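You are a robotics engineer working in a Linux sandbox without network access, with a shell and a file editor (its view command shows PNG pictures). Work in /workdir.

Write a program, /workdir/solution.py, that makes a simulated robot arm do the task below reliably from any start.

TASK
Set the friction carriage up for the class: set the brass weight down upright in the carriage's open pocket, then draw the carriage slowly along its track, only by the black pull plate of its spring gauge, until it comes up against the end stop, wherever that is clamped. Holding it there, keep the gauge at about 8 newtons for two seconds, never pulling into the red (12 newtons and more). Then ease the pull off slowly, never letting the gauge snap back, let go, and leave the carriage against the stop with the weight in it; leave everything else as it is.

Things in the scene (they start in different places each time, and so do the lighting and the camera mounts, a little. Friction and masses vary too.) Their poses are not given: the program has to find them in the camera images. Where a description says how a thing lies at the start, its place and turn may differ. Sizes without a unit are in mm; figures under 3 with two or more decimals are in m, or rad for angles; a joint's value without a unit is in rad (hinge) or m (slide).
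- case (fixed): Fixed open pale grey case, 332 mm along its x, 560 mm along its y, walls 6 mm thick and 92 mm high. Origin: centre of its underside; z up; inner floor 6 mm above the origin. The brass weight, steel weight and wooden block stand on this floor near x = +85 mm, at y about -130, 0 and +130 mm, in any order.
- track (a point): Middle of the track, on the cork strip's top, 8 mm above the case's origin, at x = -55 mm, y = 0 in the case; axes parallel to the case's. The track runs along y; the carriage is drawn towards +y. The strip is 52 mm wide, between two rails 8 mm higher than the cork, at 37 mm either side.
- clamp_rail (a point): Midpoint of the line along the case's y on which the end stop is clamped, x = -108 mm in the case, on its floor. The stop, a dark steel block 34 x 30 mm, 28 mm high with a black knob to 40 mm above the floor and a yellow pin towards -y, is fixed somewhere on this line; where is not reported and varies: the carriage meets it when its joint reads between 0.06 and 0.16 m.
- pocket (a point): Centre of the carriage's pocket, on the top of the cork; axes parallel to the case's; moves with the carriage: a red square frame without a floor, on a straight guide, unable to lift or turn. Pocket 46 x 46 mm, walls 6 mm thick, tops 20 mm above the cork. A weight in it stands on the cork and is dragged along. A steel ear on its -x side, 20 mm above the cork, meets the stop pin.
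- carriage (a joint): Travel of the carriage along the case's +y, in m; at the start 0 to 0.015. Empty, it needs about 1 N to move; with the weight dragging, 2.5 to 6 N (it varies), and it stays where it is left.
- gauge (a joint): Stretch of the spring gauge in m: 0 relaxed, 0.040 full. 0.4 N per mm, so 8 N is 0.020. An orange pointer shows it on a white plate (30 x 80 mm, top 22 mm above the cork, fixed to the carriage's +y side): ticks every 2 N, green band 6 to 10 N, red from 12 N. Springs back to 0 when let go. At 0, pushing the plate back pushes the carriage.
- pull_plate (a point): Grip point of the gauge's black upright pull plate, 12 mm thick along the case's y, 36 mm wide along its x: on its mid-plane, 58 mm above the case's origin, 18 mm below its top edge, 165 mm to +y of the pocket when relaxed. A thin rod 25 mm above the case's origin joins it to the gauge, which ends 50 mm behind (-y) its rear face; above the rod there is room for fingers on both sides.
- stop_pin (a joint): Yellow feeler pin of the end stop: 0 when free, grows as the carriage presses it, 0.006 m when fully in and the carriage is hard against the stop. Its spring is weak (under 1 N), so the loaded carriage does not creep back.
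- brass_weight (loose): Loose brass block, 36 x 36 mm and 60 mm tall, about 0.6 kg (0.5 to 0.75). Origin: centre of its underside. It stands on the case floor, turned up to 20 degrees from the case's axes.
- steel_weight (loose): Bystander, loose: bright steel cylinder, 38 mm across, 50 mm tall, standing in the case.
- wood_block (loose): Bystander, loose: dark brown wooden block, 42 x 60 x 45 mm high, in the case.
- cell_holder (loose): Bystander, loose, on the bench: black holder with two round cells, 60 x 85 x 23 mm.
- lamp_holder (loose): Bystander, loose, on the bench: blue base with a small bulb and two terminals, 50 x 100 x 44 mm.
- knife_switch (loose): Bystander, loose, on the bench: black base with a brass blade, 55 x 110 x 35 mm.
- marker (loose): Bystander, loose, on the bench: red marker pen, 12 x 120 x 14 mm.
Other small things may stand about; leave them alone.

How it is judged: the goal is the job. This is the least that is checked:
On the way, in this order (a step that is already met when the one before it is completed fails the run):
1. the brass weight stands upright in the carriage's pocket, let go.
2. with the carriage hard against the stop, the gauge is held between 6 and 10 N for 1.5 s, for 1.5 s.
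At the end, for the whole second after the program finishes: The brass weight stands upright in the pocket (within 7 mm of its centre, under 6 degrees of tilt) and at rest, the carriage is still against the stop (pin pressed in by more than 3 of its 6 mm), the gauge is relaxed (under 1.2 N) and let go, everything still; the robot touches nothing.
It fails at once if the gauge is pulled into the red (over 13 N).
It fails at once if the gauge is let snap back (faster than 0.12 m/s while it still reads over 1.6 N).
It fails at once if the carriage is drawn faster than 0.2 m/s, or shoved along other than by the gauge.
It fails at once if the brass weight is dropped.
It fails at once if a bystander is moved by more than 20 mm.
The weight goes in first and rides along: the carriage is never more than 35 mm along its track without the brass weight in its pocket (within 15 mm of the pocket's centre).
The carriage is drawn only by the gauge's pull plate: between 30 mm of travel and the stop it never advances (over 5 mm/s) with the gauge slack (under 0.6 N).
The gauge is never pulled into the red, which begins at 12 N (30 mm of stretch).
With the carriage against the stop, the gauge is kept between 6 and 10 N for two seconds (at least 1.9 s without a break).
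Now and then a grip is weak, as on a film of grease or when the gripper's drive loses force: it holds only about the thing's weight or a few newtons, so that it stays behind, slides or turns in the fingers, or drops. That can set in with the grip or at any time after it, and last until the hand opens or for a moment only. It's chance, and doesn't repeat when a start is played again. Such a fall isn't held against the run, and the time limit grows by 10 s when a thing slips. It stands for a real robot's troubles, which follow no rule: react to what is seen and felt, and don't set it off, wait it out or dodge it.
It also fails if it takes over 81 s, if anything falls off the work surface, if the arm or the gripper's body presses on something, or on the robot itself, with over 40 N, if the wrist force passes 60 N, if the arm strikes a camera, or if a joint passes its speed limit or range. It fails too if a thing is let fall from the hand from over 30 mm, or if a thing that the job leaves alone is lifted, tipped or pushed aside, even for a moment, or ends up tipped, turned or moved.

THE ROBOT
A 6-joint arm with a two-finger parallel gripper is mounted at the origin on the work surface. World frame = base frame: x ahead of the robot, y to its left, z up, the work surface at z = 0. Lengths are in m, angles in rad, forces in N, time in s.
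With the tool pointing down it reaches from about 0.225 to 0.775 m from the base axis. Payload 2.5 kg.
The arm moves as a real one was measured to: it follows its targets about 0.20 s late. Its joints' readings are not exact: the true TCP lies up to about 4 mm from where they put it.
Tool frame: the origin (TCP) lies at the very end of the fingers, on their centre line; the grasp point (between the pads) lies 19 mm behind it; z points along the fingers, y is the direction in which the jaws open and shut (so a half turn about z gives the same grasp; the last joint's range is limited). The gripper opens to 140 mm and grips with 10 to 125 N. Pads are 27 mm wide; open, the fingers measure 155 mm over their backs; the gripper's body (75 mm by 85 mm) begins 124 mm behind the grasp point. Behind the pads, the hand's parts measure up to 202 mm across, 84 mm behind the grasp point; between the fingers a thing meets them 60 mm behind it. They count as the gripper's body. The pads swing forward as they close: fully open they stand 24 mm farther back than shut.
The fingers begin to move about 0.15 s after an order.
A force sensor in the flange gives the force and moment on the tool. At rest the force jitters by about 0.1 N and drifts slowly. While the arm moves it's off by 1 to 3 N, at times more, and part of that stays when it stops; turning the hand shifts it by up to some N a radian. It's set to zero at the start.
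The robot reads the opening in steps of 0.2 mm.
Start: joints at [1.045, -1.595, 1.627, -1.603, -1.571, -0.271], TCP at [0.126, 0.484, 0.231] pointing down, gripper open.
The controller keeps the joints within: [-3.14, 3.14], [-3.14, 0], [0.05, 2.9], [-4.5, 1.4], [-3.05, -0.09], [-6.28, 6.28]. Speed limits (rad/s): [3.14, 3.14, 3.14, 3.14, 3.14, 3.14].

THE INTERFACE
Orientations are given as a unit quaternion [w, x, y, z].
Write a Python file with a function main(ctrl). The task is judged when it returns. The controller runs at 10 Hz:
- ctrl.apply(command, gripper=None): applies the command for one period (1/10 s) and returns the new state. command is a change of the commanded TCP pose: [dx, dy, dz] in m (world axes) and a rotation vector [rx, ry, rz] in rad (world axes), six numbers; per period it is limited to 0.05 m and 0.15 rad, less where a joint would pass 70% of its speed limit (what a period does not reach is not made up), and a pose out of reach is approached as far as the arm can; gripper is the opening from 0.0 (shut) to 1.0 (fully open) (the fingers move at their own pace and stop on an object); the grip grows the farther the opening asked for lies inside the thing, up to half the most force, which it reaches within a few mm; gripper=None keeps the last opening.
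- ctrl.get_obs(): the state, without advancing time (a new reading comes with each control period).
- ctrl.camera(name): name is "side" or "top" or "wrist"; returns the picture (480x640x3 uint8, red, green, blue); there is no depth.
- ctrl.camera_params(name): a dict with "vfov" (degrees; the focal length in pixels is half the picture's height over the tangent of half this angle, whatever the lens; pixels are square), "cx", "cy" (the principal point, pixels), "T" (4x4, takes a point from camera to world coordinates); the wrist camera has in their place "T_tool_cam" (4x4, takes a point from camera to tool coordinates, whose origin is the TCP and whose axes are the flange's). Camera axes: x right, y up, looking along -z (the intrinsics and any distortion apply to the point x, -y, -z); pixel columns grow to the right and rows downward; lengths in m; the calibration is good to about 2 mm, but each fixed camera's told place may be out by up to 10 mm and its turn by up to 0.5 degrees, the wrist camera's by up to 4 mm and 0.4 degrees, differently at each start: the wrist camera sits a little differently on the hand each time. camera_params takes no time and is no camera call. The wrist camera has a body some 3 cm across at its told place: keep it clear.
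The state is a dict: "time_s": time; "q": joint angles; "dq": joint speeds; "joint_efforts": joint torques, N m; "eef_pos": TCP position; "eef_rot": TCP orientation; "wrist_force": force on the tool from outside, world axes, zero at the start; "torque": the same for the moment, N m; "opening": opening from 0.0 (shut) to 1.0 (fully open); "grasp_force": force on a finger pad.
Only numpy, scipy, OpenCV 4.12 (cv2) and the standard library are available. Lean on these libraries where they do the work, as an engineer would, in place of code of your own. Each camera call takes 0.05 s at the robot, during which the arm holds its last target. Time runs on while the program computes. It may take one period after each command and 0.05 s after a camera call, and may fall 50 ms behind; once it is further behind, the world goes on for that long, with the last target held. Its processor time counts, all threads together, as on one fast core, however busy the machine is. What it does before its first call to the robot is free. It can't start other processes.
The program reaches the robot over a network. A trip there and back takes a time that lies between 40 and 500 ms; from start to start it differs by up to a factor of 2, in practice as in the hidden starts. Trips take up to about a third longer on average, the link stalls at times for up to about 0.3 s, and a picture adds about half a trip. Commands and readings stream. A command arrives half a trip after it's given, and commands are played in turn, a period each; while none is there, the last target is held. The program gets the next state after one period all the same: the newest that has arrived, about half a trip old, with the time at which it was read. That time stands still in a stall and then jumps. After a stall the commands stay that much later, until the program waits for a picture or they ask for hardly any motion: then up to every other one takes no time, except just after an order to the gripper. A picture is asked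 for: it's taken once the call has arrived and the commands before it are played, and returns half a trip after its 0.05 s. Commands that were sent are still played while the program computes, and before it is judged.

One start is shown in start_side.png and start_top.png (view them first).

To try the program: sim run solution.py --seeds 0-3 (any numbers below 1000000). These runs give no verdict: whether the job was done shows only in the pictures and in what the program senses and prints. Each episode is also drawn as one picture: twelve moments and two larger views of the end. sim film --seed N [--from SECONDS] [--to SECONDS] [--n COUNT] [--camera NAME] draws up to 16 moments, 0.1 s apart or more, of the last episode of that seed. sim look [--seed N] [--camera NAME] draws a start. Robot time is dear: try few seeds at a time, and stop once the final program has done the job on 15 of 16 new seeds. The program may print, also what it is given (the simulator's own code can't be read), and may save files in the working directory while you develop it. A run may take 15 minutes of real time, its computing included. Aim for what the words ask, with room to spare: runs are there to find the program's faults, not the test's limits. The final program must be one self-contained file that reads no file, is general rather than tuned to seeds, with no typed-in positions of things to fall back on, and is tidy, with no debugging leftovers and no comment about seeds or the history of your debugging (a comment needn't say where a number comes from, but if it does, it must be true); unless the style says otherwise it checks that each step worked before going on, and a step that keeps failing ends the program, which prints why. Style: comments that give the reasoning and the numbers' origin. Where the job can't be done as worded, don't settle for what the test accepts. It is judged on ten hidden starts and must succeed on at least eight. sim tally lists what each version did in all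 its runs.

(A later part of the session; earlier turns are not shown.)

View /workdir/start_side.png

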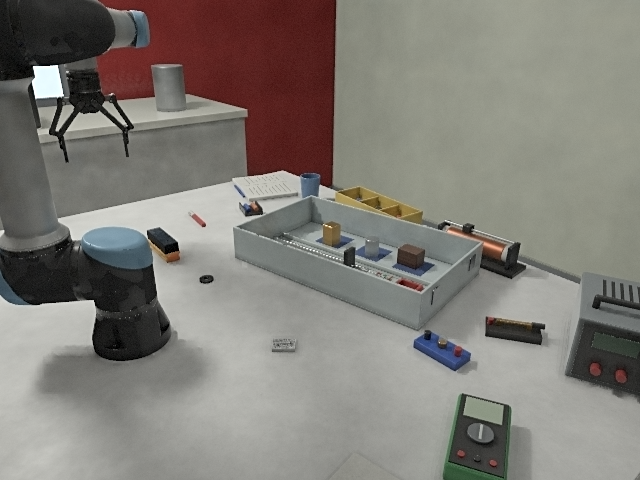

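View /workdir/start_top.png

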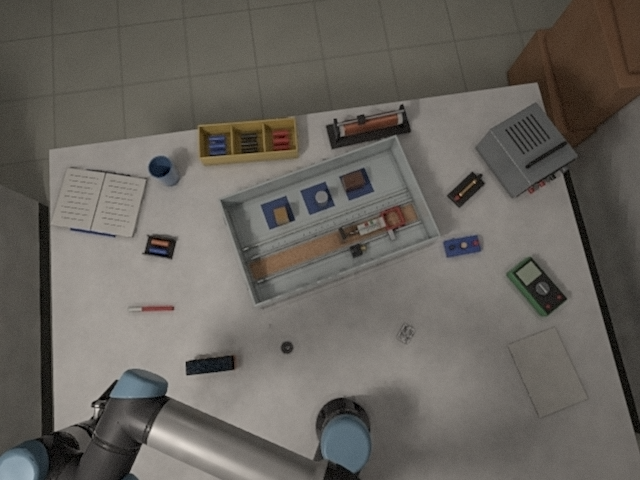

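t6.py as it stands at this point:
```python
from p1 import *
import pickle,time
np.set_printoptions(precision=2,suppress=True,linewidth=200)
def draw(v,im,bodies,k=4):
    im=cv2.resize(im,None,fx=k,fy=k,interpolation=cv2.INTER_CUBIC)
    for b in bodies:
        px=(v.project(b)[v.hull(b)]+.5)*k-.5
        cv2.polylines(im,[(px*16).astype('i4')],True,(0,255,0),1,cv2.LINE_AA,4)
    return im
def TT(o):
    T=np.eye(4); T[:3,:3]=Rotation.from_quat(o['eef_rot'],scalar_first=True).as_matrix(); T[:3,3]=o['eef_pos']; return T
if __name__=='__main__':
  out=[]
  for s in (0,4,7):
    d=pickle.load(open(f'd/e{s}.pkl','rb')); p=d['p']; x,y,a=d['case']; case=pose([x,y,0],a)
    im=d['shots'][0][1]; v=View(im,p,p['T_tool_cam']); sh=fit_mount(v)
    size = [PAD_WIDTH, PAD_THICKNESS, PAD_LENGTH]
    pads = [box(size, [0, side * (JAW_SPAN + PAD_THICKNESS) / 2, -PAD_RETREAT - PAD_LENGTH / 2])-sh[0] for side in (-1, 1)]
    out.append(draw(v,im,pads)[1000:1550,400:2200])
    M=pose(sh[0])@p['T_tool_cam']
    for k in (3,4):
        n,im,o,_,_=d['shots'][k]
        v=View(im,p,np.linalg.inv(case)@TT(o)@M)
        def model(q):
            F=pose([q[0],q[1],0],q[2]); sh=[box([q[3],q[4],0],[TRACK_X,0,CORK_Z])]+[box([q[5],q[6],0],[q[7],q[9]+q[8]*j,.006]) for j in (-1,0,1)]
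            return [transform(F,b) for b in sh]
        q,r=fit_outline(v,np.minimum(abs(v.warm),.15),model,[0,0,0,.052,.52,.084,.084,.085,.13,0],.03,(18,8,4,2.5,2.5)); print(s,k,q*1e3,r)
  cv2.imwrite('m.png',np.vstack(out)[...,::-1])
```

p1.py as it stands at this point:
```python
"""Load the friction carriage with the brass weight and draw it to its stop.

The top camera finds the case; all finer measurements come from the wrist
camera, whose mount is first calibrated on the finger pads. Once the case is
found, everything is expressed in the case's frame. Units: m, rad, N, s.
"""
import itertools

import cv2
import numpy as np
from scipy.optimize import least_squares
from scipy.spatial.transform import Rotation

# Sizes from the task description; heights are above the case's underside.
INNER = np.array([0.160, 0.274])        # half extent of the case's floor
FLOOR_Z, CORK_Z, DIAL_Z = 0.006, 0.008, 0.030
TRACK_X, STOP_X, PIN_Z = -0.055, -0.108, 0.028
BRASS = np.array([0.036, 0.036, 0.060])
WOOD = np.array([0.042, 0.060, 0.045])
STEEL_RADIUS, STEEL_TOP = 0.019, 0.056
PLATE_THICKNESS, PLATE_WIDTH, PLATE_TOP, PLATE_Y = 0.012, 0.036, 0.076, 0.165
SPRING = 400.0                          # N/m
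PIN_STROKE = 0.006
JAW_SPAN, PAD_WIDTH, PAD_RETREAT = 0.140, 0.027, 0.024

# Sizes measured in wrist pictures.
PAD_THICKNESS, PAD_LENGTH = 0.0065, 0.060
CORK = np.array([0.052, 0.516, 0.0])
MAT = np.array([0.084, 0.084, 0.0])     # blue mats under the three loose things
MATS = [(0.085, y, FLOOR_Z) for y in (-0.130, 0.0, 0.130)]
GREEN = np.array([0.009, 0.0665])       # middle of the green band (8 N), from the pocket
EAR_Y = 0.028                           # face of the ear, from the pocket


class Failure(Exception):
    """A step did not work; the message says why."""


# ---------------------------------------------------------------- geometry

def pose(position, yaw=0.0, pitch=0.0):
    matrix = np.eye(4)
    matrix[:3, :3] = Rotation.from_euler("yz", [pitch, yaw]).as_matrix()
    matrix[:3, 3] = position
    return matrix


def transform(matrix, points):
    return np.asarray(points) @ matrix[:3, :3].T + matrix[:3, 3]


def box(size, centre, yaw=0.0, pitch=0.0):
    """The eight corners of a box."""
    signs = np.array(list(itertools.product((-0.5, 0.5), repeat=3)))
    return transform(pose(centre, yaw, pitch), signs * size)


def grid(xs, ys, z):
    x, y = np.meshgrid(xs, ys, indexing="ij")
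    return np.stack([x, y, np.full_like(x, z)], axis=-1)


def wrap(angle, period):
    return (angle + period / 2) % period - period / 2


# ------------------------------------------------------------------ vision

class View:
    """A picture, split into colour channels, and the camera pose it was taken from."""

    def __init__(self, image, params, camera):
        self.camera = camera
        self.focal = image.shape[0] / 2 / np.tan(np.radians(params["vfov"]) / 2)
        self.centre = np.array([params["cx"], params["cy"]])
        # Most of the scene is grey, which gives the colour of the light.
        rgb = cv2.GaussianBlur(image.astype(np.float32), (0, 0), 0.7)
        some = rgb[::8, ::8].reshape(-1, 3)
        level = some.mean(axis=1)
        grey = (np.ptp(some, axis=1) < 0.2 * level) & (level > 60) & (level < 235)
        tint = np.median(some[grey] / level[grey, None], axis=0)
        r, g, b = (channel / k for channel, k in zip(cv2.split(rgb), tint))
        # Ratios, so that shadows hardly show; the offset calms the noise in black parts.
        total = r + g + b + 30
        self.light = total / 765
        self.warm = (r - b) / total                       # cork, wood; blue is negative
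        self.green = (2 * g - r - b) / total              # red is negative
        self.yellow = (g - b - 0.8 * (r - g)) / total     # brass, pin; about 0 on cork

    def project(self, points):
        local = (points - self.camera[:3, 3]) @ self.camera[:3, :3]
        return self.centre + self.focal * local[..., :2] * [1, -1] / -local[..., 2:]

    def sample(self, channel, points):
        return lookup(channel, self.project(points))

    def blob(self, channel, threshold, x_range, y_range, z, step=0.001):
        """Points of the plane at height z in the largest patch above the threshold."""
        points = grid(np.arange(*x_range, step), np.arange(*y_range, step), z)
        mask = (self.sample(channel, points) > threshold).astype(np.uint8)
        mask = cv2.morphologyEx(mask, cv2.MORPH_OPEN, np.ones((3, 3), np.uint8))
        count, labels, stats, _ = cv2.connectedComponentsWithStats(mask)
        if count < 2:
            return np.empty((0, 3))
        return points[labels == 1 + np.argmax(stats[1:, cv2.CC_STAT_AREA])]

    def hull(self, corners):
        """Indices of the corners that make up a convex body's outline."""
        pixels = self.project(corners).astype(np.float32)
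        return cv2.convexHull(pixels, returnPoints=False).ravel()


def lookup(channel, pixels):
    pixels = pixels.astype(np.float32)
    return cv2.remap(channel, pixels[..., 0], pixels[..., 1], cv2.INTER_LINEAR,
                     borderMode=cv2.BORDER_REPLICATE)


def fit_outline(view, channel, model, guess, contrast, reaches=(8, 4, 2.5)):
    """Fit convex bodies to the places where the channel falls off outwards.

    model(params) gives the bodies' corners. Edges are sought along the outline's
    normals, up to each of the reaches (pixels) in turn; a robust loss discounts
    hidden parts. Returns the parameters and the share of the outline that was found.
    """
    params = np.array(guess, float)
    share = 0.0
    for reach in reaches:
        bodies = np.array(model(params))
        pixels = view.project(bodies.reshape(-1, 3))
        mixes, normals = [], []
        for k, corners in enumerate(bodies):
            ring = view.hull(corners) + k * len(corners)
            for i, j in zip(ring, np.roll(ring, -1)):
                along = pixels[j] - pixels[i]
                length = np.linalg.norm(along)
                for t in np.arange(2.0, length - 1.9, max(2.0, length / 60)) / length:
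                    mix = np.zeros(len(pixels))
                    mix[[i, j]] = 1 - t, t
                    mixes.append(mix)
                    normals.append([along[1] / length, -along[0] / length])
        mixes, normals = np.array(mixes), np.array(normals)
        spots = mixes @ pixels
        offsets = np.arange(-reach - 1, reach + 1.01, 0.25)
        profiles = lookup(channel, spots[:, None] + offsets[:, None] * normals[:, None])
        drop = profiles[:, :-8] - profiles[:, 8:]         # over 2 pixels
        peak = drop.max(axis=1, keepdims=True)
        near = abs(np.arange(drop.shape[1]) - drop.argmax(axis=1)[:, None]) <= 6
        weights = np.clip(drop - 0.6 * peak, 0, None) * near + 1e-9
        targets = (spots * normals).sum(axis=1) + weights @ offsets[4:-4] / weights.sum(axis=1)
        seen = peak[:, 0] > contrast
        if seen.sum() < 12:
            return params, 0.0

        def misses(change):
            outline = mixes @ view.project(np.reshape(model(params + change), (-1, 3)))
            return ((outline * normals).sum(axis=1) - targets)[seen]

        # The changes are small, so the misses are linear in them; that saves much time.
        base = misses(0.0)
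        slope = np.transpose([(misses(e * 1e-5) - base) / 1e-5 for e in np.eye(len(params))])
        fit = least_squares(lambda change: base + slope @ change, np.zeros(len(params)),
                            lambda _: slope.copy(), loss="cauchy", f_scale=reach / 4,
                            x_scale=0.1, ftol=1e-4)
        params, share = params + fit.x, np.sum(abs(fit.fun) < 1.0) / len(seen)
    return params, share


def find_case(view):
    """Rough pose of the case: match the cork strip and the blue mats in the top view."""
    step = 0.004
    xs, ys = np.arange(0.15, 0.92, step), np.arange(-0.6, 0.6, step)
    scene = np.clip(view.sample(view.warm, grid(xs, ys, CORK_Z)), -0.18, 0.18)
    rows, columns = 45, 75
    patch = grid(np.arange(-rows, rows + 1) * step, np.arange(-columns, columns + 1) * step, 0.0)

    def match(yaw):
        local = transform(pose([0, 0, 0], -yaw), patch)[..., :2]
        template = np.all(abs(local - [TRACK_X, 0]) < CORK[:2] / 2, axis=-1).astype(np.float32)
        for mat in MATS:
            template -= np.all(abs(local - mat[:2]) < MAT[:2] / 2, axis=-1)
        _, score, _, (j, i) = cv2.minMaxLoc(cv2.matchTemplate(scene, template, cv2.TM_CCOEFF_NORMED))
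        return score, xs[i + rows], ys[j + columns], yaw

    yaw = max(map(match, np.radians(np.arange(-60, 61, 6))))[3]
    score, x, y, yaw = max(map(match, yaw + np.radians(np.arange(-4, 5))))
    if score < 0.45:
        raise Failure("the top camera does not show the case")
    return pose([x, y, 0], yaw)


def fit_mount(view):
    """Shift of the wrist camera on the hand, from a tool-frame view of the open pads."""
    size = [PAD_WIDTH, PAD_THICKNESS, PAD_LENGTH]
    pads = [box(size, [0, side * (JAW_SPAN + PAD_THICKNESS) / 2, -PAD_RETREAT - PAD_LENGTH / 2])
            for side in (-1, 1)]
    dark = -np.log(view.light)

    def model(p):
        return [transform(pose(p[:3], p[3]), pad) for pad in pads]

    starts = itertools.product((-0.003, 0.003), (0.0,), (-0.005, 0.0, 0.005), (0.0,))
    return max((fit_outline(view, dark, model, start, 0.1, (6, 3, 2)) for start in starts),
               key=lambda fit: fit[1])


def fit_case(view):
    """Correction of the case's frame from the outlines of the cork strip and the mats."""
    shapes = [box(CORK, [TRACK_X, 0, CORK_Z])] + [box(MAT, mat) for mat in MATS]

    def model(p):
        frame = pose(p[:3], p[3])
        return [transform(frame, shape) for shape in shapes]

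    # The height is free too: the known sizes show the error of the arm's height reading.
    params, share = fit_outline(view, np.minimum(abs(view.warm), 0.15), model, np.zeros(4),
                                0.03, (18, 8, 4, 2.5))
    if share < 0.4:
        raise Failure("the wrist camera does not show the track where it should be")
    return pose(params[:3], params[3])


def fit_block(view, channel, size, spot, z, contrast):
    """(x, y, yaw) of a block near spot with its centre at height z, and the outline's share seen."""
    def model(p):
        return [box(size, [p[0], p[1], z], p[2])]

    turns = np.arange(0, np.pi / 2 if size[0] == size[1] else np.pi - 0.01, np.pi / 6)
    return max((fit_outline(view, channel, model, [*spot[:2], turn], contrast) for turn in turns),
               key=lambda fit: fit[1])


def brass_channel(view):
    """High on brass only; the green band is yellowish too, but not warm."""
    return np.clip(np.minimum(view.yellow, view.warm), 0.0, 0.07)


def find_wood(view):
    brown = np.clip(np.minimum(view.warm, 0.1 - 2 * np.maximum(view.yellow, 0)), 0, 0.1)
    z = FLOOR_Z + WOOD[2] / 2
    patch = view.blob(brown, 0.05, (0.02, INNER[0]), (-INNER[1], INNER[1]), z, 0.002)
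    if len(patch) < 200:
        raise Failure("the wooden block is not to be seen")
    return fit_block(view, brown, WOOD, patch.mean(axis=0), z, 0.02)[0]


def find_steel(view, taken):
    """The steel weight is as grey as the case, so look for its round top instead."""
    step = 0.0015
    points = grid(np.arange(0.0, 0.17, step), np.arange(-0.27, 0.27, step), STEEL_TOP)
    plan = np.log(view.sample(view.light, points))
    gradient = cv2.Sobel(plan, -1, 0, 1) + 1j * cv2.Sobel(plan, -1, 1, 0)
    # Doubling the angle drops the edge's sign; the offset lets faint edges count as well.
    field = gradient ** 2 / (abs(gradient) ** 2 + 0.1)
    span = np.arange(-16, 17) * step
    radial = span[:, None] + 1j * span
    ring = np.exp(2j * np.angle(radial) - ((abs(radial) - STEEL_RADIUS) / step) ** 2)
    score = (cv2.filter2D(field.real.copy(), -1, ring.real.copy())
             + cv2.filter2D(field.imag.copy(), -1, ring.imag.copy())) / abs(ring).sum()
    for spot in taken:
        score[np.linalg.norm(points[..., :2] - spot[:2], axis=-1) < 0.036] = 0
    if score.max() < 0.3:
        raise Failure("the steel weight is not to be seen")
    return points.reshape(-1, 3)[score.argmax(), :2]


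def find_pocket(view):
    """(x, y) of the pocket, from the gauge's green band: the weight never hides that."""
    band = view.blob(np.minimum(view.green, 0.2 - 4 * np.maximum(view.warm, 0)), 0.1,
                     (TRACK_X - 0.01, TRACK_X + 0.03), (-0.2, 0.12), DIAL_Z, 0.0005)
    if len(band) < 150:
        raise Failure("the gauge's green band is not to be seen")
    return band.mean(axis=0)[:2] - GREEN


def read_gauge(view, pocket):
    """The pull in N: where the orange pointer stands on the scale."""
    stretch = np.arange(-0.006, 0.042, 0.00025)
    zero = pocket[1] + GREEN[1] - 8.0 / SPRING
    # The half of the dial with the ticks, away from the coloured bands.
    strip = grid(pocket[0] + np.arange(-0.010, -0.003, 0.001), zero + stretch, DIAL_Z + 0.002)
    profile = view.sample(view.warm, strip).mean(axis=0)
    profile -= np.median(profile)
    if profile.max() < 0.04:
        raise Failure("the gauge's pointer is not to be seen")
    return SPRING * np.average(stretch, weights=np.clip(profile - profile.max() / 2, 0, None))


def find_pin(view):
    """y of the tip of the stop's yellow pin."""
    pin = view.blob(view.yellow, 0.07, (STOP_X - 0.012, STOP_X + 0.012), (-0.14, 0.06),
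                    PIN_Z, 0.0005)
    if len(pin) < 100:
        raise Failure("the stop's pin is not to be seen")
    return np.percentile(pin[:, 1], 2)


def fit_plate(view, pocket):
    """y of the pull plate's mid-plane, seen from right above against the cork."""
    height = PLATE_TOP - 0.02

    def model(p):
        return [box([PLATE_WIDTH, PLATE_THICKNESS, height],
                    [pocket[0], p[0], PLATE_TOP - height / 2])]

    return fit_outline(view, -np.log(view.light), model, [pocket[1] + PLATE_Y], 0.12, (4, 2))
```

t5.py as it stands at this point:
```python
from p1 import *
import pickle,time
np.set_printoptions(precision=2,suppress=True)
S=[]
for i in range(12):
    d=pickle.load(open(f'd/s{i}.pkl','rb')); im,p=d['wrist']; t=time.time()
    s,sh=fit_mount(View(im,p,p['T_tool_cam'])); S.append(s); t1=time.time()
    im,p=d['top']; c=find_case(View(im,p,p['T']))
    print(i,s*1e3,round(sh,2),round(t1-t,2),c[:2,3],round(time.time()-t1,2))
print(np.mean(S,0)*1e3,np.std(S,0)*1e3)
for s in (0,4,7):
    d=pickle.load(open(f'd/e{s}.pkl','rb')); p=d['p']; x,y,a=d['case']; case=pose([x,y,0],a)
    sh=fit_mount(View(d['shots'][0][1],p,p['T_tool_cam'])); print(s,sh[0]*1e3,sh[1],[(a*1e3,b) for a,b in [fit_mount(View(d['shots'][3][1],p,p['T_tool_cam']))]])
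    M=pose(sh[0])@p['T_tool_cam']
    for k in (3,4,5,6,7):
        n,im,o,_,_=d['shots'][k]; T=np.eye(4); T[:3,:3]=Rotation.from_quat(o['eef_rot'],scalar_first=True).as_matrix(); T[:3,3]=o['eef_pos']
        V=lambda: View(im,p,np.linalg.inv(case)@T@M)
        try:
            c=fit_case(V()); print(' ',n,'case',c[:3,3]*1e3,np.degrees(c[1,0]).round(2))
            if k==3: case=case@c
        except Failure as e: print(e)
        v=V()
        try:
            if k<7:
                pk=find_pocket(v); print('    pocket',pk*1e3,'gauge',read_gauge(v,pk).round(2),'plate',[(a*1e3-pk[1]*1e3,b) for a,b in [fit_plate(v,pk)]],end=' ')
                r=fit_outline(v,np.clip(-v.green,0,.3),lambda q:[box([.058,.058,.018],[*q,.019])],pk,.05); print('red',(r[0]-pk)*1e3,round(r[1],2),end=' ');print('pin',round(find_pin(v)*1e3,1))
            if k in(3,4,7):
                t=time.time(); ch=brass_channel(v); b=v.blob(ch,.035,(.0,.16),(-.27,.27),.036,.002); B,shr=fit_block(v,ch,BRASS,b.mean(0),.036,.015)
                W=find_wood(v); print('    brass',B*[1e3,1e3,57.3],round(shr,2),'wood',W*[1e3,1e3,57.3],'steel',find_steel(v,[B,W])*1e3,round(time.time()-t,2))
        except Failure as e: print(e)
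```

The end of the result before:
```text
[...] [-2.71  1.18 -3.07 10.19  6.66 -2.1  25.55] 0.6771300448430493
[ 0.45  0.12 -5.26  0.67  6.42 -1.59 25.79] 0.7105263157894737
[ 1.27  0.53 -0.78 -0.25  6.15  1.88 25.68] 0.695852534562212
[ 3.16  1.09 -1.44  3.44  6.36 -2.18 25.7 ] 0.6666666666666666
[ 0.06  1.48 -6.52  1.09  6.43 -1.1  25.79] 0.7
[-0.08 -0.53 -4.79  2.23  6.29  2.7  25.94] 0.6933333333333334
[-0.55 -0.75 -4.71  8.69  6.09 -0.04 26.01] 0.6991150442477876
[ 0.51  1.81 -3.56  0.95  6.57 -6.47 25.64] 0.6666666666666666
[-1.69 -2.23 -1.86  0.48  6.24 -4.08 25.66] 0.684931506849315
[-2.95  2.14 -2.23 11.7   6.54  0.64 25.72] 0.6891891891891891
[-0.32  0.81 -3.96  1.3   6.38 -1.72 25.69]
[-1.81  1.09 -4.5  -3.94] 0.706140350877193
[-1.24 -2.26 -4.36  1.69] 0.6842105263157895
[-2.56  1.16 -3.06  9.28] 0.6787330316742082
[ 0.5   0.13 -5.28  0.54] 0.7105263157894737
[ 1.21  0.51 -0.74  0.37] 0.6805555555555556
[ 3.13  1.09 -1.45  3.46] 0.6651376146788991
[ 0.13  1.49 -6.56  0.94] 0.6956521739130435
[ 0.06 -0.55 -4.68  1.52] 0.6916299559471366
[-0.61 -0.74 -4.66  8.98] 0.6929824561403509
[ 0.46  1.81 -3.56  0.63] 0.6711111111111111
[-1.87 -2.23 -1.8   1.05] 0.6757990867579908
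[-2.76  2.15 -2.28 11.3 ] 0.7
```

```bash
cd /workdir; python3 - <<'E'
s=open('p1.py').read()
s=s.replace("JAW_SPAN, PAD_WIDTH, PAD_RETREAT = 0.140, 0.027, 0.024","JAW_SPAN, PAD_RETREAT = 0.140, 0.024")
s=s.replace("PAD_THICKNESS, PAD_LENGTH = 0.0065, 0.060","PAD = np.array([0.0257, 0.0064, 0.055])  # the plain part of a finger pad")
s=s.replace("0.516","0.528").replace("(0.085, y,","(0.090, y,")
a=s.index("def fit_mount"); b=s.index("def fit_case")
s=s[:a]+'''def fit_mount(view):
    """Correction of the wrist camera's told pose, from a tool-frame view of the open pads."""
    pads = [box(PAD, [0, side * (JAW_SPAN + PAD[1]) / 2, -PAD_RETREAT - PAD[2] / 2])
            for side in (-1, 1)]

    def model(p):
        return [transform(pose(p[:3], p[3]), pad) for pad in pads]

    starts = itertools.product((-0.003, 0.003), (0.0,), (-0.006, -0.002, 0.002), (0.0,))
    params, share = max((fit_outline(view, -view.light, model, start, 0.04, (6, 3, 2))
                         for start in starts), key=lambda fit: fit[1])
    if share < 0.45:
        raise Failure("the finger pads are not to be seen in the wrist camera")
    return np.linalg.inv(pose(params[:3], params[3]))


'''+s[b:]
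open('p1.py','w').write(s)
s=open('t5.py').read()
a=s.index("S=[]"); b=s.index("for s in (0,4,7)")
s=s[:a]+"for i in range(12):\n    im,p=pickle.load(open(f'd/s{i}.pkl','rb'))['wrist']; print(fit_mount(View(im,p,p['T_tool_cam']))[:3,3]*1e3)\n"+s[b:]
a=s.index("    sh=fit_mount"); b=s.index("    for k in (3")
s=s[:a]+"    M=fit_mount(View(d['shots'][0][1],p,p['T_tool_cam']))@p['T_tool_cam']\n"+s[b:]
open('t5.py','w').write(s)
E
python3 t5.py
```

```text
[ 1.89 -1.07  4.41]
[1.31 2.26 4.35]
[ 2.63 -1.21  3.11]
[-0.43 -0.15  5.32]
[-1.16 -0.5   0.71]
[-3.07 -1.09  1.48]
[-0.07 -1.49  6.5 ]
[0.   0.54 4.71]
[0.69 0.71 4.67]
[-0.4  -1.79  3.49]
[1.94 2.23 1.78]
[ 2.81 -2.17  2.24]
  survey case [-4.23  1.71  0.39] 0.93
    pocket [ -55.76 -181.98] gauge -0.24 plate [(array([163.41]), np.float64(0.5116279069767442))] red [-0.43 -0.95] 0.47 pin -32.5
    brass [84.35 55.83  7.58] 0.48 wood [  87.93 -115.96   -2.63] steel [ 91.5 -13.5] 0.11
  mid case [-0.48  0.02  0.08] -0.02
    pocket [ -56.25 -181.88] gauge -0.28 plate [(array([165.11]), np.float64(0.4230769230769231))] red [0.05 0.  ] 0.74 pin -33.0
    brass [95.86 62.5   6.1 ] 0.32 wood [  86.89 -115.86  176.89] steel [ 90.  -13.5] 0.12
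  pocket case [-0.66 -0.68  0.04] 0.03
    pocket [ -56.2  -182.61] gauge -0.06 plate [(array([165.02]), np.float64(0.5125))] red [ 0.62 -0.73] 0.83 pin -38.0
  plate case [-0.85  0.16  0.41] 0.02
    pocket [ -56.02 -181.89] gauge -0.25 plate [(array([165.56]), np.float64(0.8615384615384616))] red [ 0.6  -0.21] 0.71 pin -33.0
  mid90 case [-2.14  0.07  0.05] -0.07
    brass [83.2  55.63 95.85] 0.97 wood [  83.23 -115.98   -1.98] steel [ 90.  -13.5] 0.12
  survey case [10.06  8.39  0.4 ] 0.84
    pocket [ -55.38 -188.42] gauge -0.07 plate [(array([164.73]), np.float64(0.45))] red [-0.22  0.45] 0.39 pin -69.0
    brass [64.26 26.08  7.88] 0.52 wood [ 97.89 141.47   5.25] steel [  91.5 -129. ] 0.11
  mid case [-0.55 -0.63 -0.09] -0.01
    pocket [ -55.83 -188.91] gauge -0.02 plate [(array([164.87]), np.float64(0.4225352112676056))] red [-0.12  1.17] 0.6 pin -70.0
    brass [74.28 27.84  5.42] 0.4 wood [104.42 150.08  93.97] steel [  91.5 -130.5] 0.13
  pocket case [-2.43 -0.72  1.76] -0.03
    pocket [ -57.05 -189.15] gauge 0.09 plate [(array([164.96]), np.float64(0.5128205128205128))] red [0.15 0.07] 0.78 pin -74.0
  plate case [-1.18  0.47  0.11] -0.06
    pocket [ -56.13 -188.2 ] gauge -0.06 plate [(array([165.45]), np.float64(0.7014925373134329))] red [0.21 1.1 ] 0.7 pin -69.5
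  mid90 case [-1.96 -1.51 -0.24] 0.02
    brass [63.03 25.7   4.5 ] 0.55 wood [ 92.62 140.37   4.68] steel [  90. -129.] 0.13
  survey case [3.07 1.72 0.27] 0.5
    pocket [ -55.27 -195.8 ] gauge -0.11 plate [(array([164.58]), np.float64(0.5714285714285714))] red [3.36 0.7 ] 0.6 pin -36.0
    brass [ 102.48 -173.19    0.  ] 0.0 wood [80.37 -1.89 15.27] steel [ 94.5 138. ] 0.08
  mid case [-0.77 -1.22  0.27] -0.0
    pocket [ -55.77 -196.71] gauge -0.09 plate [(array([164.81]), np.float64(0.7662337662337663))] red [0.68 1.65] 0.52 pin -37.3
    brass [ 112.27 -162.54   46.53] 0.44 wood [78.29 -3.16 19.56] steel [ 94.5 136.5] 0.12
  pocket case [-2.61 -0.76  2.43] -0.03
    pocket [ -57.3  -196.58] gauge -0.21 plate [(array([165.24]), np.float64(0.5512820512820513))] red [ 0.77 -0.74] 0.83 pin -41.0
  plate case [-1.33  0.84  0.61] -0.1
    pocket [ -56.48 -195.62] gauge -0.15 plate [(array([164.48]), np.float64(0.5970149253731343))] red [0.65 1.18] 0.69 pin -36.0
  mid90 case [-2.15 -2.81  0.03] 0.08
    brass [ 110.03 -166.3    48.59] 0.19 wood [78.62 -5.98 20.46] steel [ 91.5 135. ] 0.12
```

```bash
cd /workdir; cat > t9.py <<'E'
from t6 import *
out=[]
for s in (0,4,7):
    d=pickle.load(open(f'd/e{s}.pkl','rb')); p=d['p']; x,y,a=d['case']; case=pose([x,y,0],a)
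    M=fit_mount(View(d['shots'][0][1],p,p['T_tool_cam']))@p['T_tool_cam']; row=[]
    for k in (3,4,7):
        n,im,o,_,_=d['shots'][k]
        V=lambda: View(im,p,np.linalg.inv(case)@TT(o)@M)
        if k==3: case=case@fit_case(V())
        v=V(); ch=brass_channel(v); b=v.blob(ch,.035,(.0,.16),(-.27,.27),.036,.002); B,shr=fit_block(v,ch,BRASS,b.mean(0),.036,.015)
        print(b.mean(0)*1e3,B*1e3,shr)
        bx=box(BRASS,[*B[:2],.036],B[2]); u,w=(v.project(bx).mean(0)*4).astype(int)
        for I in (im,cv2.cvtColor((ch/.07*255).astype('u1'),cv2.COLOR_GRAY2RGB)):
            row.append(draw(v,I,[bx])[w-170:w+170,u-170:u+170])
    out.append(np.hstack(row))
cv2.imwrite('m.png',np.vstack(out)[...,::-1])
E
python3 t9.py
```

View /workdir/m.png

```text
[91.69 59.5  36.  ] [ 84.35  55.83 132.27] 0.47619047619047616
[90.85 61.8  36.  ] [ 95.86  62.5  106.46] 0.31868131868131866
[81.42 53.82 36.  ] [  83.2    55.63 1672.74] 0.9659090909090909
[69.86 28.21 36.  ] [ 64.26  26.08 137.51] 0.5245901639344263
[69.12 27.15 36.  ] [74.28 27.84 94.63] 0.4044943820224719
[59.55 20.5  36.  ] [63.03 25.7  78.53] 0.5454545454545454
[ 102.48 -173.19   36.  ] [ 102.48 -173.19    0.  ] 0.0
[ 118.53 -174.25   36.  ] [ 112.27 -162.54  812.03] 0.4351851851851852
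[ 103.16 -160.67   36.  ] [ 110.03 -166.3   847.95] 0.19230769230769232
```

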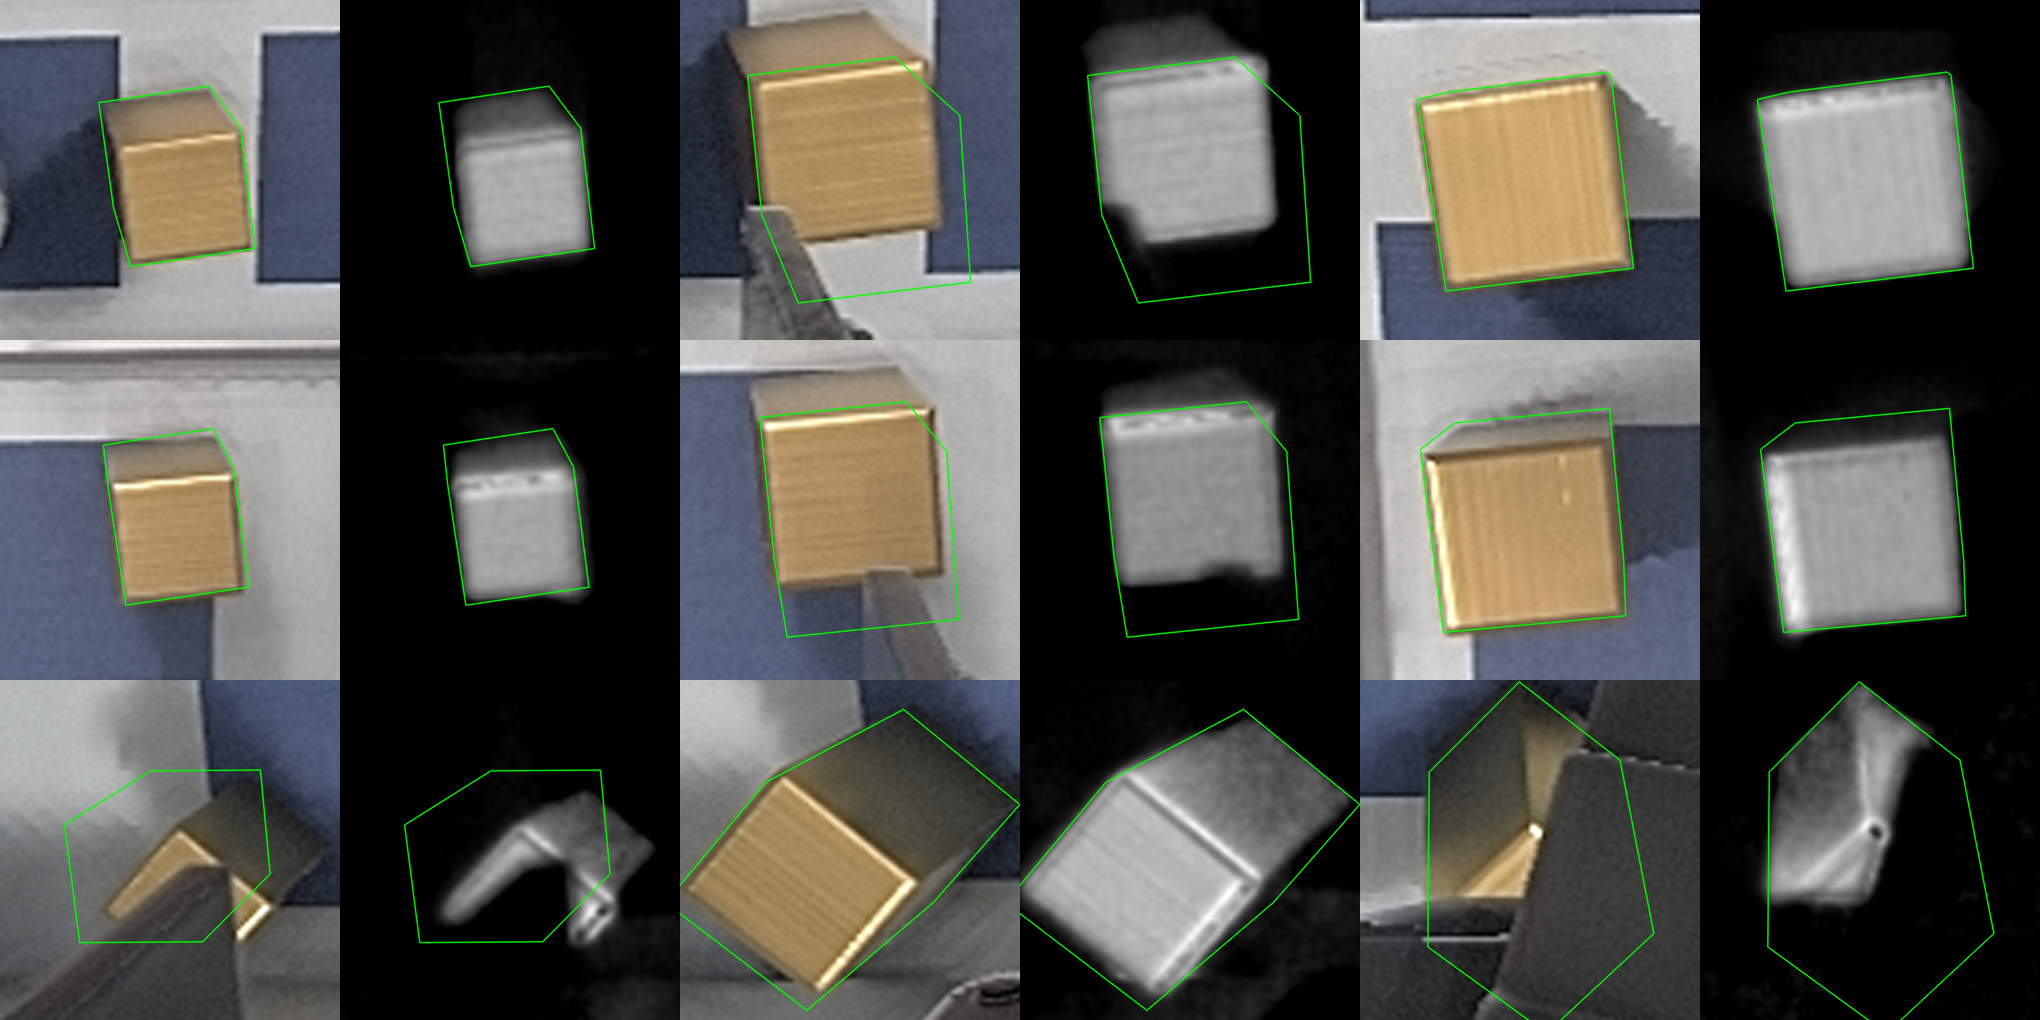

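```bash
cd /workdir; python3 - <<'E'
s=open('p1.py').read()
a=s.index("def fit_block"); b=s.index("def find_wood")
s=s[:a]+'''def fit_block(view, channel, size, spot, z, contrast):
    """(x, y, yaw) of a block near spot with its centre at height z, and the outline's share seen."""
    def model(p):
        return [box(size, [p[0], p[1], z], p[2])]

    turns = np.arange(0, np.pi / 2 if size[0] == size[1] else np.pi - 0.01, np.pi / 6)
    return max((fit_outline(view, channel, model, [*spot[:2], turn], contrast) for turn in turns),
               key=lambda fit: fit[1])


def brass_channel(view):
    """High on brass only; the green band is yellowish too, but not warm."""
    return np.clip(np.minimum(view.yellow, view.warm), 0.0, 0.06)


def find_brass(view, near=(0.0, 0.0), within=1.0, base=FLOOR_Z):
    """(x, y, yaw) of the brass weight standing at height base, and its outline's share seen.

    Only the top face is used: the sides mirror their surroundings and lose their colour.
    """
    channel, top = brass_channel(view), base + BRASS[2]
    low = np.maximum(np.subtract(near[:2], within), -INNER)
    high = np.minimum(np.add(near[:2], within), INNER)
    patch = view.blob(channel, 0.035, (low[0], high[0]), (low[1], high[1]), top, 0.0015)
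    if len(patch) < 200:
        raise Failure("the brass weight is not to be seen")
    # Any sides in the patch lie towards the camera, so start from its far end as well.
    away = patch.mean(axis=0) - view.camera[:3, 3]
    depth = patch[:, :2] @ away[:2]
    far = patch[np.argsort(depth)[-int(BRASS[0] * BRASS[1] / 0.0015 ** 2):]]
    return fit_block(view, channel, BRASS_TOP, far.mean(axis=0), top, 0.012)


'''+s[b:]
s=s.replace("CORK = np","BRASS_TOP = np.array([0.0353, 0.0353, 0.0])     # inside its rounded edges\nCORK = np")
open('p1.py','w').write(s)
E
cat > p2.py <<'E'


# --------------------------------------------------------------------- arm

PERIOD = 0.1


class Arm:
    """Moves the downward-pointing hand and takes pictures, in the case's frame.

    A hand pose is (x, y, z, turn). At turn 0 the jaws work along the track and
    the camera is on the stop's side, from where it sees gauge and stop together.
    """

    def __init__(self, ctrl):
        self.ctrl = ctrl
        self.state = ctrl.get_obs()
        self.lens = ctrl.camera_params("wrist")
        told = self.lens["T_tool_cam"]
        top = ctrl.camera_params("top")
        self.case = find_case(View(ctrl.camera("top"), top, top["T"]))
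        self.mount = fit_mount(View(ctrl.camera("wrist"), self.lens, told)) @ told
        self.command = self.tool()      # commands are changes, so their sum is kept here

    def tool(self):
        """The measured TCP pose in the world."""
        matrix = pose(self.state["eef_pos"])
        matrix[:3, :3] = Rotation.from_quat(self.state["eef_rot"], scalar_first=True).as_matrix()
        return matrix

    def in_case(self, tool):
        local = np.linalg.inv(self.case) @ tool
        return np.append(local[:3, 3], np.arctan2(-local[1, 0], -local[0, 0]))

    @property
    def target(self):
        return self.in_case(self.command)

    @property
    def hand(self):
        return self.in_case(self.tool())

    @property
    def gap(self):
        return self.state["opening"] * JAW_SPAN

    @property
    def force(self):
        return self.case[:3, :3].T @ self.state["wrist_force"]

    def step(self, hand=None, gap=None):
        goal = self.command if hand is None else self.case @ pose(hand[:3], hand[3], np.pi)
        turn = Rotation.from_matrix(goal[:3, :3] @ self.command[:3, :3].T).as_rotvec()
        self.state = self.ctrl.apply(np.append(goal[:3, 3] - self.command[:3, 3], turn),
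                                     None if gap is None else gap / JAW_SPAN)
        self.command = goal

    def path(self, waypoints, speed, acceleration=0.6):
        """One pose per period along straight legs, easing in and out."""
        points = np.array([self.target, *waypoints])
        # A radian counts as 0.25 m: at the top speed used that is 0.14 rad a period.
        marks = np.cumsum(np.append(0, np.linalg.norm(np.diff(points, axis=0) * [1, 1, 1, 0.25], axis=1)))
        speed = min(speed, np.sqrt(marks[-1] * acceleration) + 1e-6)
        cruise = np.ones(max(1, int(np.ceil(marks[-1] / speed / PERIOD))))
        ramp = np.ones(max(1, int(np.ceil(speed / acceleration / PERIOD))))
        progress = np.cumsum(np.convolve(cruise, ramp))
        return np.transpose([np.interp(progress / progress[-1] * marks[-1], marks, c) for c in points.T])

    def move(self, *waypoints, speed=0.25, gap=None):
        for hand in self.path(waypoints, speed):
            self.step(hand, gap)

    def settle(self):
        """Wait until the readings, which come late, show the hand at its target."""
        for _ in range(25):
            if np.linalg.norm(self.hand[:3] - self.target[:3]) < 0.0004:
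                return
            self.step()
        raise Failure("the hand does not reach its target")

    def rest_force(self, periods=3):
        """The force reading at rest. It drifts with motion, so only changes from it are used."""
        readings = []
        for _ in range(periods):
            self.step()
            readings.append(self.force)
        return np.mean(readings, axis=0)

    def jaws(self, gap, start=None, speed=0.05):
        """Run the fingers to a gap at a set speed, which the gripper itself does not offer."""
        start = self.gap if start is None else start
        for value in np.linspace(start, gap, 2 + int(abs(gap - start) / speed / PERIOD))[1:]:
            self.step(gap=value)

    def wait_for_jaws(self, done):
        """True once done() holds; gives up after the longest delay of link and gripper."""
        for _ in range(15):
            if done():
                return True
            self.step()
        return False

    def look(self, pause=4):
        """A wrist picture with the hand at rest; the pause covers the arm's lag."""
        for _ in range(pause):
            self.step()
        image = self.ctrl.camera("wrist")
        self.state = self.ctrl.get_obs()
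        if np.linalg.norm(self.hand[:3] - self.target[:3]) > 0.001:
            self.settle()
            image = self.ctrl.camera("wrist")
            self.state = self.ctrl.get_obs()
        return View(image, self.lens, np.linalg.inv(self.case) @ self.tool() @ self.mount)


# -------------------------------------------------------------------- task

SAFE_Z = 0.115          # fingertips clear the case's 92 mm walls
GRIP_DEPTH = 0.030      # leaves the fingertips 10 mm above the pocket's walls
BRASS_GAP = 0.054
PLATE_GAP = 0.028
PLATE_GRIP_Z = 0.043


def survey(arm):
    """Look at the whole case from above and refine its frame."""
    arm.move([0.095, 0.0, 0.25, 0.0], speed=0.35, gap=0.0)
    view = arm.look()
    correction = fit_case(view)
    arm.case = arm.case @ correction
    view.camera = np.linalg.inv(correction) @ view.camera
    return view


def footprints(view, brass):
    """Outlines of the two bystanders on the floor."""
    wood = find_wood(view)
    steel = find_steel(view, [brass, wood])
    angles = np.linspace(0, 2 * np.pi, 24, endpoint=False)
    shapes = [box(WOOD, [*wood[:2], 0], wood[2])[:, :2],
              steel + STEEL_RADIUS * np.transpose([np.cos(angles), np.sin(angles)])]
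    return [cv2.convexHull(shape.astype(np.float32)) for shape in shapes]


def clearance(points, obstacles):
    """Least distance from points to the bystanders and the case's walls."""
    return min(np.min(INNER - abs(points)),
               *(-cv2.pointPolygonTest(shape, point, True) for shape in obstacles for point in points))


def grip_turn(brass, obstacles):
    """The turn of the hand for gripping a pair of faces that have room for the fingers."""
    backs = BRASS_GAP / 2 + 0.010
    fingers = grid(np.linspace(-0.0135, 0.0135, 5), [-backs, backs], 0.0).reshape(-1, 3)

    def room(turn):
        return clearance(transform(pose([*brass[:2], 0], turn), fingers)[:, :2], obstacles)

    nearest = wrap(brass[2], np.pi / 2)
    other = nearest - np.copysign(np.pi / 2, nearest)
    turn = nearest if room(nearest) > min(0.012, room(other)) else other
    print("room", room(nearest), room(other), turn)
    if room(turn) < 0.002:
        raise Failure("there is no room for the fingers beside the brass weight")
    return turn


def load(arm):
    view = survey(arm)
    pocket = find_pocket(view)
    brass, share = find_brass(view)
    obstacles = footprints(view, brass)
    turn = grip_turn(brass, obstacles)
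    print("survey", pocket, brass, share)
    arm.move([*brass[:2], SAFE_Z, turn], gap=0.075)
    brass, share = find_brass(arm.look(), brass, 0.05)
    print("hover", brass, share)
    turn += wrap(brass[2] - turn, np.pi / 2)
    z = FLOOR_Z + BRASS[2] - GRIP_DEPTH
    arm.move([*brass[:2], 0.095, turn], [*brass[:2], z, turn], speed=0.1, gap=BRASS_GAP)
    arm.settle()
    empty = arm.rest_force()
    arm.jaws(0.030, speed=0.06)
    arm.wait_for_jaws(lambda: arm.state["grasp_force"] > 30)
    print("grip", arm.gap, arm.state["grasp_force"])
    high = z + 0.04
    arm.move([*brass[:2], high, turn], speed=0.1)
    arm.move([0.01, brass[1], high, turn], [0.01, pocket[1], high, 0], [*pocket, high, 0], speed=0.2)
    view = arm.look()
    pocket = find_pocket(view)
    held, share = find_brass(view, arm.hand, 0.04, arm.hand[2] - GRIP_DEPTH)
    print("over", pocket, held - arm.hand[[0, 1, 3]], share, arm.force - empty)
    down = z + CORK_Z - FLOOR_Z
    arm.move([*pocket, high - 0.008, 0], [*pocket, down + 0.004, 0], speed=0.04)
    arm.settle()
    hanging = arm.rest_force()
    while arm.force[2] - hanging[2] < 3 and arm.target[2] > down - 0.004:
        arm.step(arm.target - [0, 0, 0.0004, 0])
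    print("touch", arm.hand[2] - down, arm.target[2] - down)
    arm.move([*pocket, arm.hand[2], 0])
    arm.rest_force(4)
    arm.jaws(BRASS_GAP)
    arm.wait_for_jaws(lambda: arm.gap > 0.044)
    arm.move([*pocket, 0.10, 0], speed=0.15)
    return pocket


def draw(arm, pocket):
    arm.move([pocket[0], pocket[1] + PLATE_Y, 0.10, 0], gap=PLATE_GAP)
    view = arm.look()
    pocket = find_pocket(view)
    pin = find_pin(view)
    (plate,), share = fit_plate(view, pocket)
    print("plate", pocket, plate - pocket[1], share, pin, find_brass(view, pocket, 0.05, CORK_Z), read_gauge(view, pocket))
    arm.move([pocket[0], plate + 0.001, 0.09, 0], [pocket[0], plate + 0.001, PLATE_GRIP_Z, 0], speed=0.1)
    arm.settle()
    rest = arm.rest_force()
    arm.jaws(0.014)
    arm.jaws(0.010, 0.014, 0.005)
    arm.rest_force(5)

    def report():
        view = arm.look()
        pocket = find_pocket(view)
        pull = read_gauge(view, pocket)
        left = find_pin(view) - pocket[1] - EAR_Y
        print("gauge", arm.state["time_s"], pull, pocket, left, arm.force - rest, arm.gap, arm.state["grasp_force"])
        return pull, pocket, left

    pull, pocket, left = report()
    for margin in (0.02, 0.0):
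        travel = left + PIN_STROKE + (8 - pull) / SPRING - margin
        for hand in arm.path([arm.target + [0, travel, 0, 0]], 0.03 if margin else 0.015, 0.05):
            arm.step(hand)
            if np.linalg.norm(arm.force - rest) > 30:
                break
        pull, pocket, left = report()
    arm.move(arm.target + [0, (8 - pull) / SPRING, 0, 0], speed=0.01)
    for _ in range(3):
        pull, pocket, left = report()
    arm.move(arm.target + [0, (0.8 - pull) / SPRING, 0, 0], speed=0.012)
    report()
    arm.jaws(0.018, 0.010, 0.02)
    arm.jaws(PLATE_GAP, 0.018)
    report()
    arm.move(arm.target + [0, 0, 0.07, 0], speed=0.1)
    report()


def main(ctrl):
    try:
        arm = Arm(ctrl)
        draw(arm, load(arm))
    except Failure as reason:
        print(f"Stopped: {reason}.")
E
cat > wrap.py <<'E'


import pickle as _pk
_main = main
class _C:
    def __init__(s,c): s.c=c; s.log=[]; s.pics=[]; s.views=[]
    def apply(s,cmd,g=None):
        o=s.c.apply(cmd,g); s.log.append((np.array(cmd),g,o)); return o
    def get_obs(s): return s.c.get_obs()
    def camera_params(s,n): return s.c.camera_params(n)
    def camera(s,n): return s.c.camera(n)
def main(ctrl):
    np.set_printoptions(precision=4,suppress=True,legacy='1.25')
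    c=_C(ctrl); vi=View.__init__; ai=Arm.__init__; arms=[]
    def init(s,image,params,camera):
        vi(s,image,params,camera); c.views.append((image,params,s,ctrl.get_obs()))
    def ainit(s,ct): arms.append(s); ai(s,ct)
    View.__init__=init; Arm.__init__=ainit
    try: _main(c)
    finally:
        k=int(ctrl.camera_params('top')['T'][0,3]*1e6); print('KEY',k)
        _pk.dump(dict(log=c.log,views=[(i,p,v.camera,o) for i,p,v,o in c.views],case=getattr(arms[0],'case',None),mount=getattr(arms[0],'mount',None)),open(f'/workdir/d/k{k}.pkl','wb'))
E
cat > run.sh <<'E'
#!/bin/bash
cd /workdir; cat solution.py wrap.py > dev.py
sim run dev.py --seeds $1 > last.txt; cat last.txt >> all.txt
awk '/^seed [0-9]+:/{s=$2; sub(":","",s)} /KEY/{system("mv d/k"$2".pkl d/r"s".pkl")}' last.txt
grep -v KEY last.txt
E
chmod +x run.sh; cat p1.py p2.py > solution.py; ./run.sh 0
```

```text
seed 0: ran (16.33 s, 0.28 s of it while the program computed)
  peaks (forces smoothed over 0.04 s; joint_speed as a share of its limit): {'wrist_N': 7.81, 'joint_speed': 0.44}
  printed:
    room 0.01361995130896609 0.03847490666687155 0.08762581750541487
    survey [-0.0556 -0.1821] [0.0835 0.0555 0.0876] 0.8518518518518519
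    hover [0.0829 0.0564 0.1101] 0.7530864197530864
    grip 0.034029000000000004 62.44950771331787
    over [-0.0566 -0.182 ] [-0.      0.0003  0.0035] 0.7477477477477478 [-0.2177  0.7684 -7.0686]
    Stopped: the hand does not reach its target.
seed 0 drawn, picture: /workdir/pics/film_17_0.png
1 run
```

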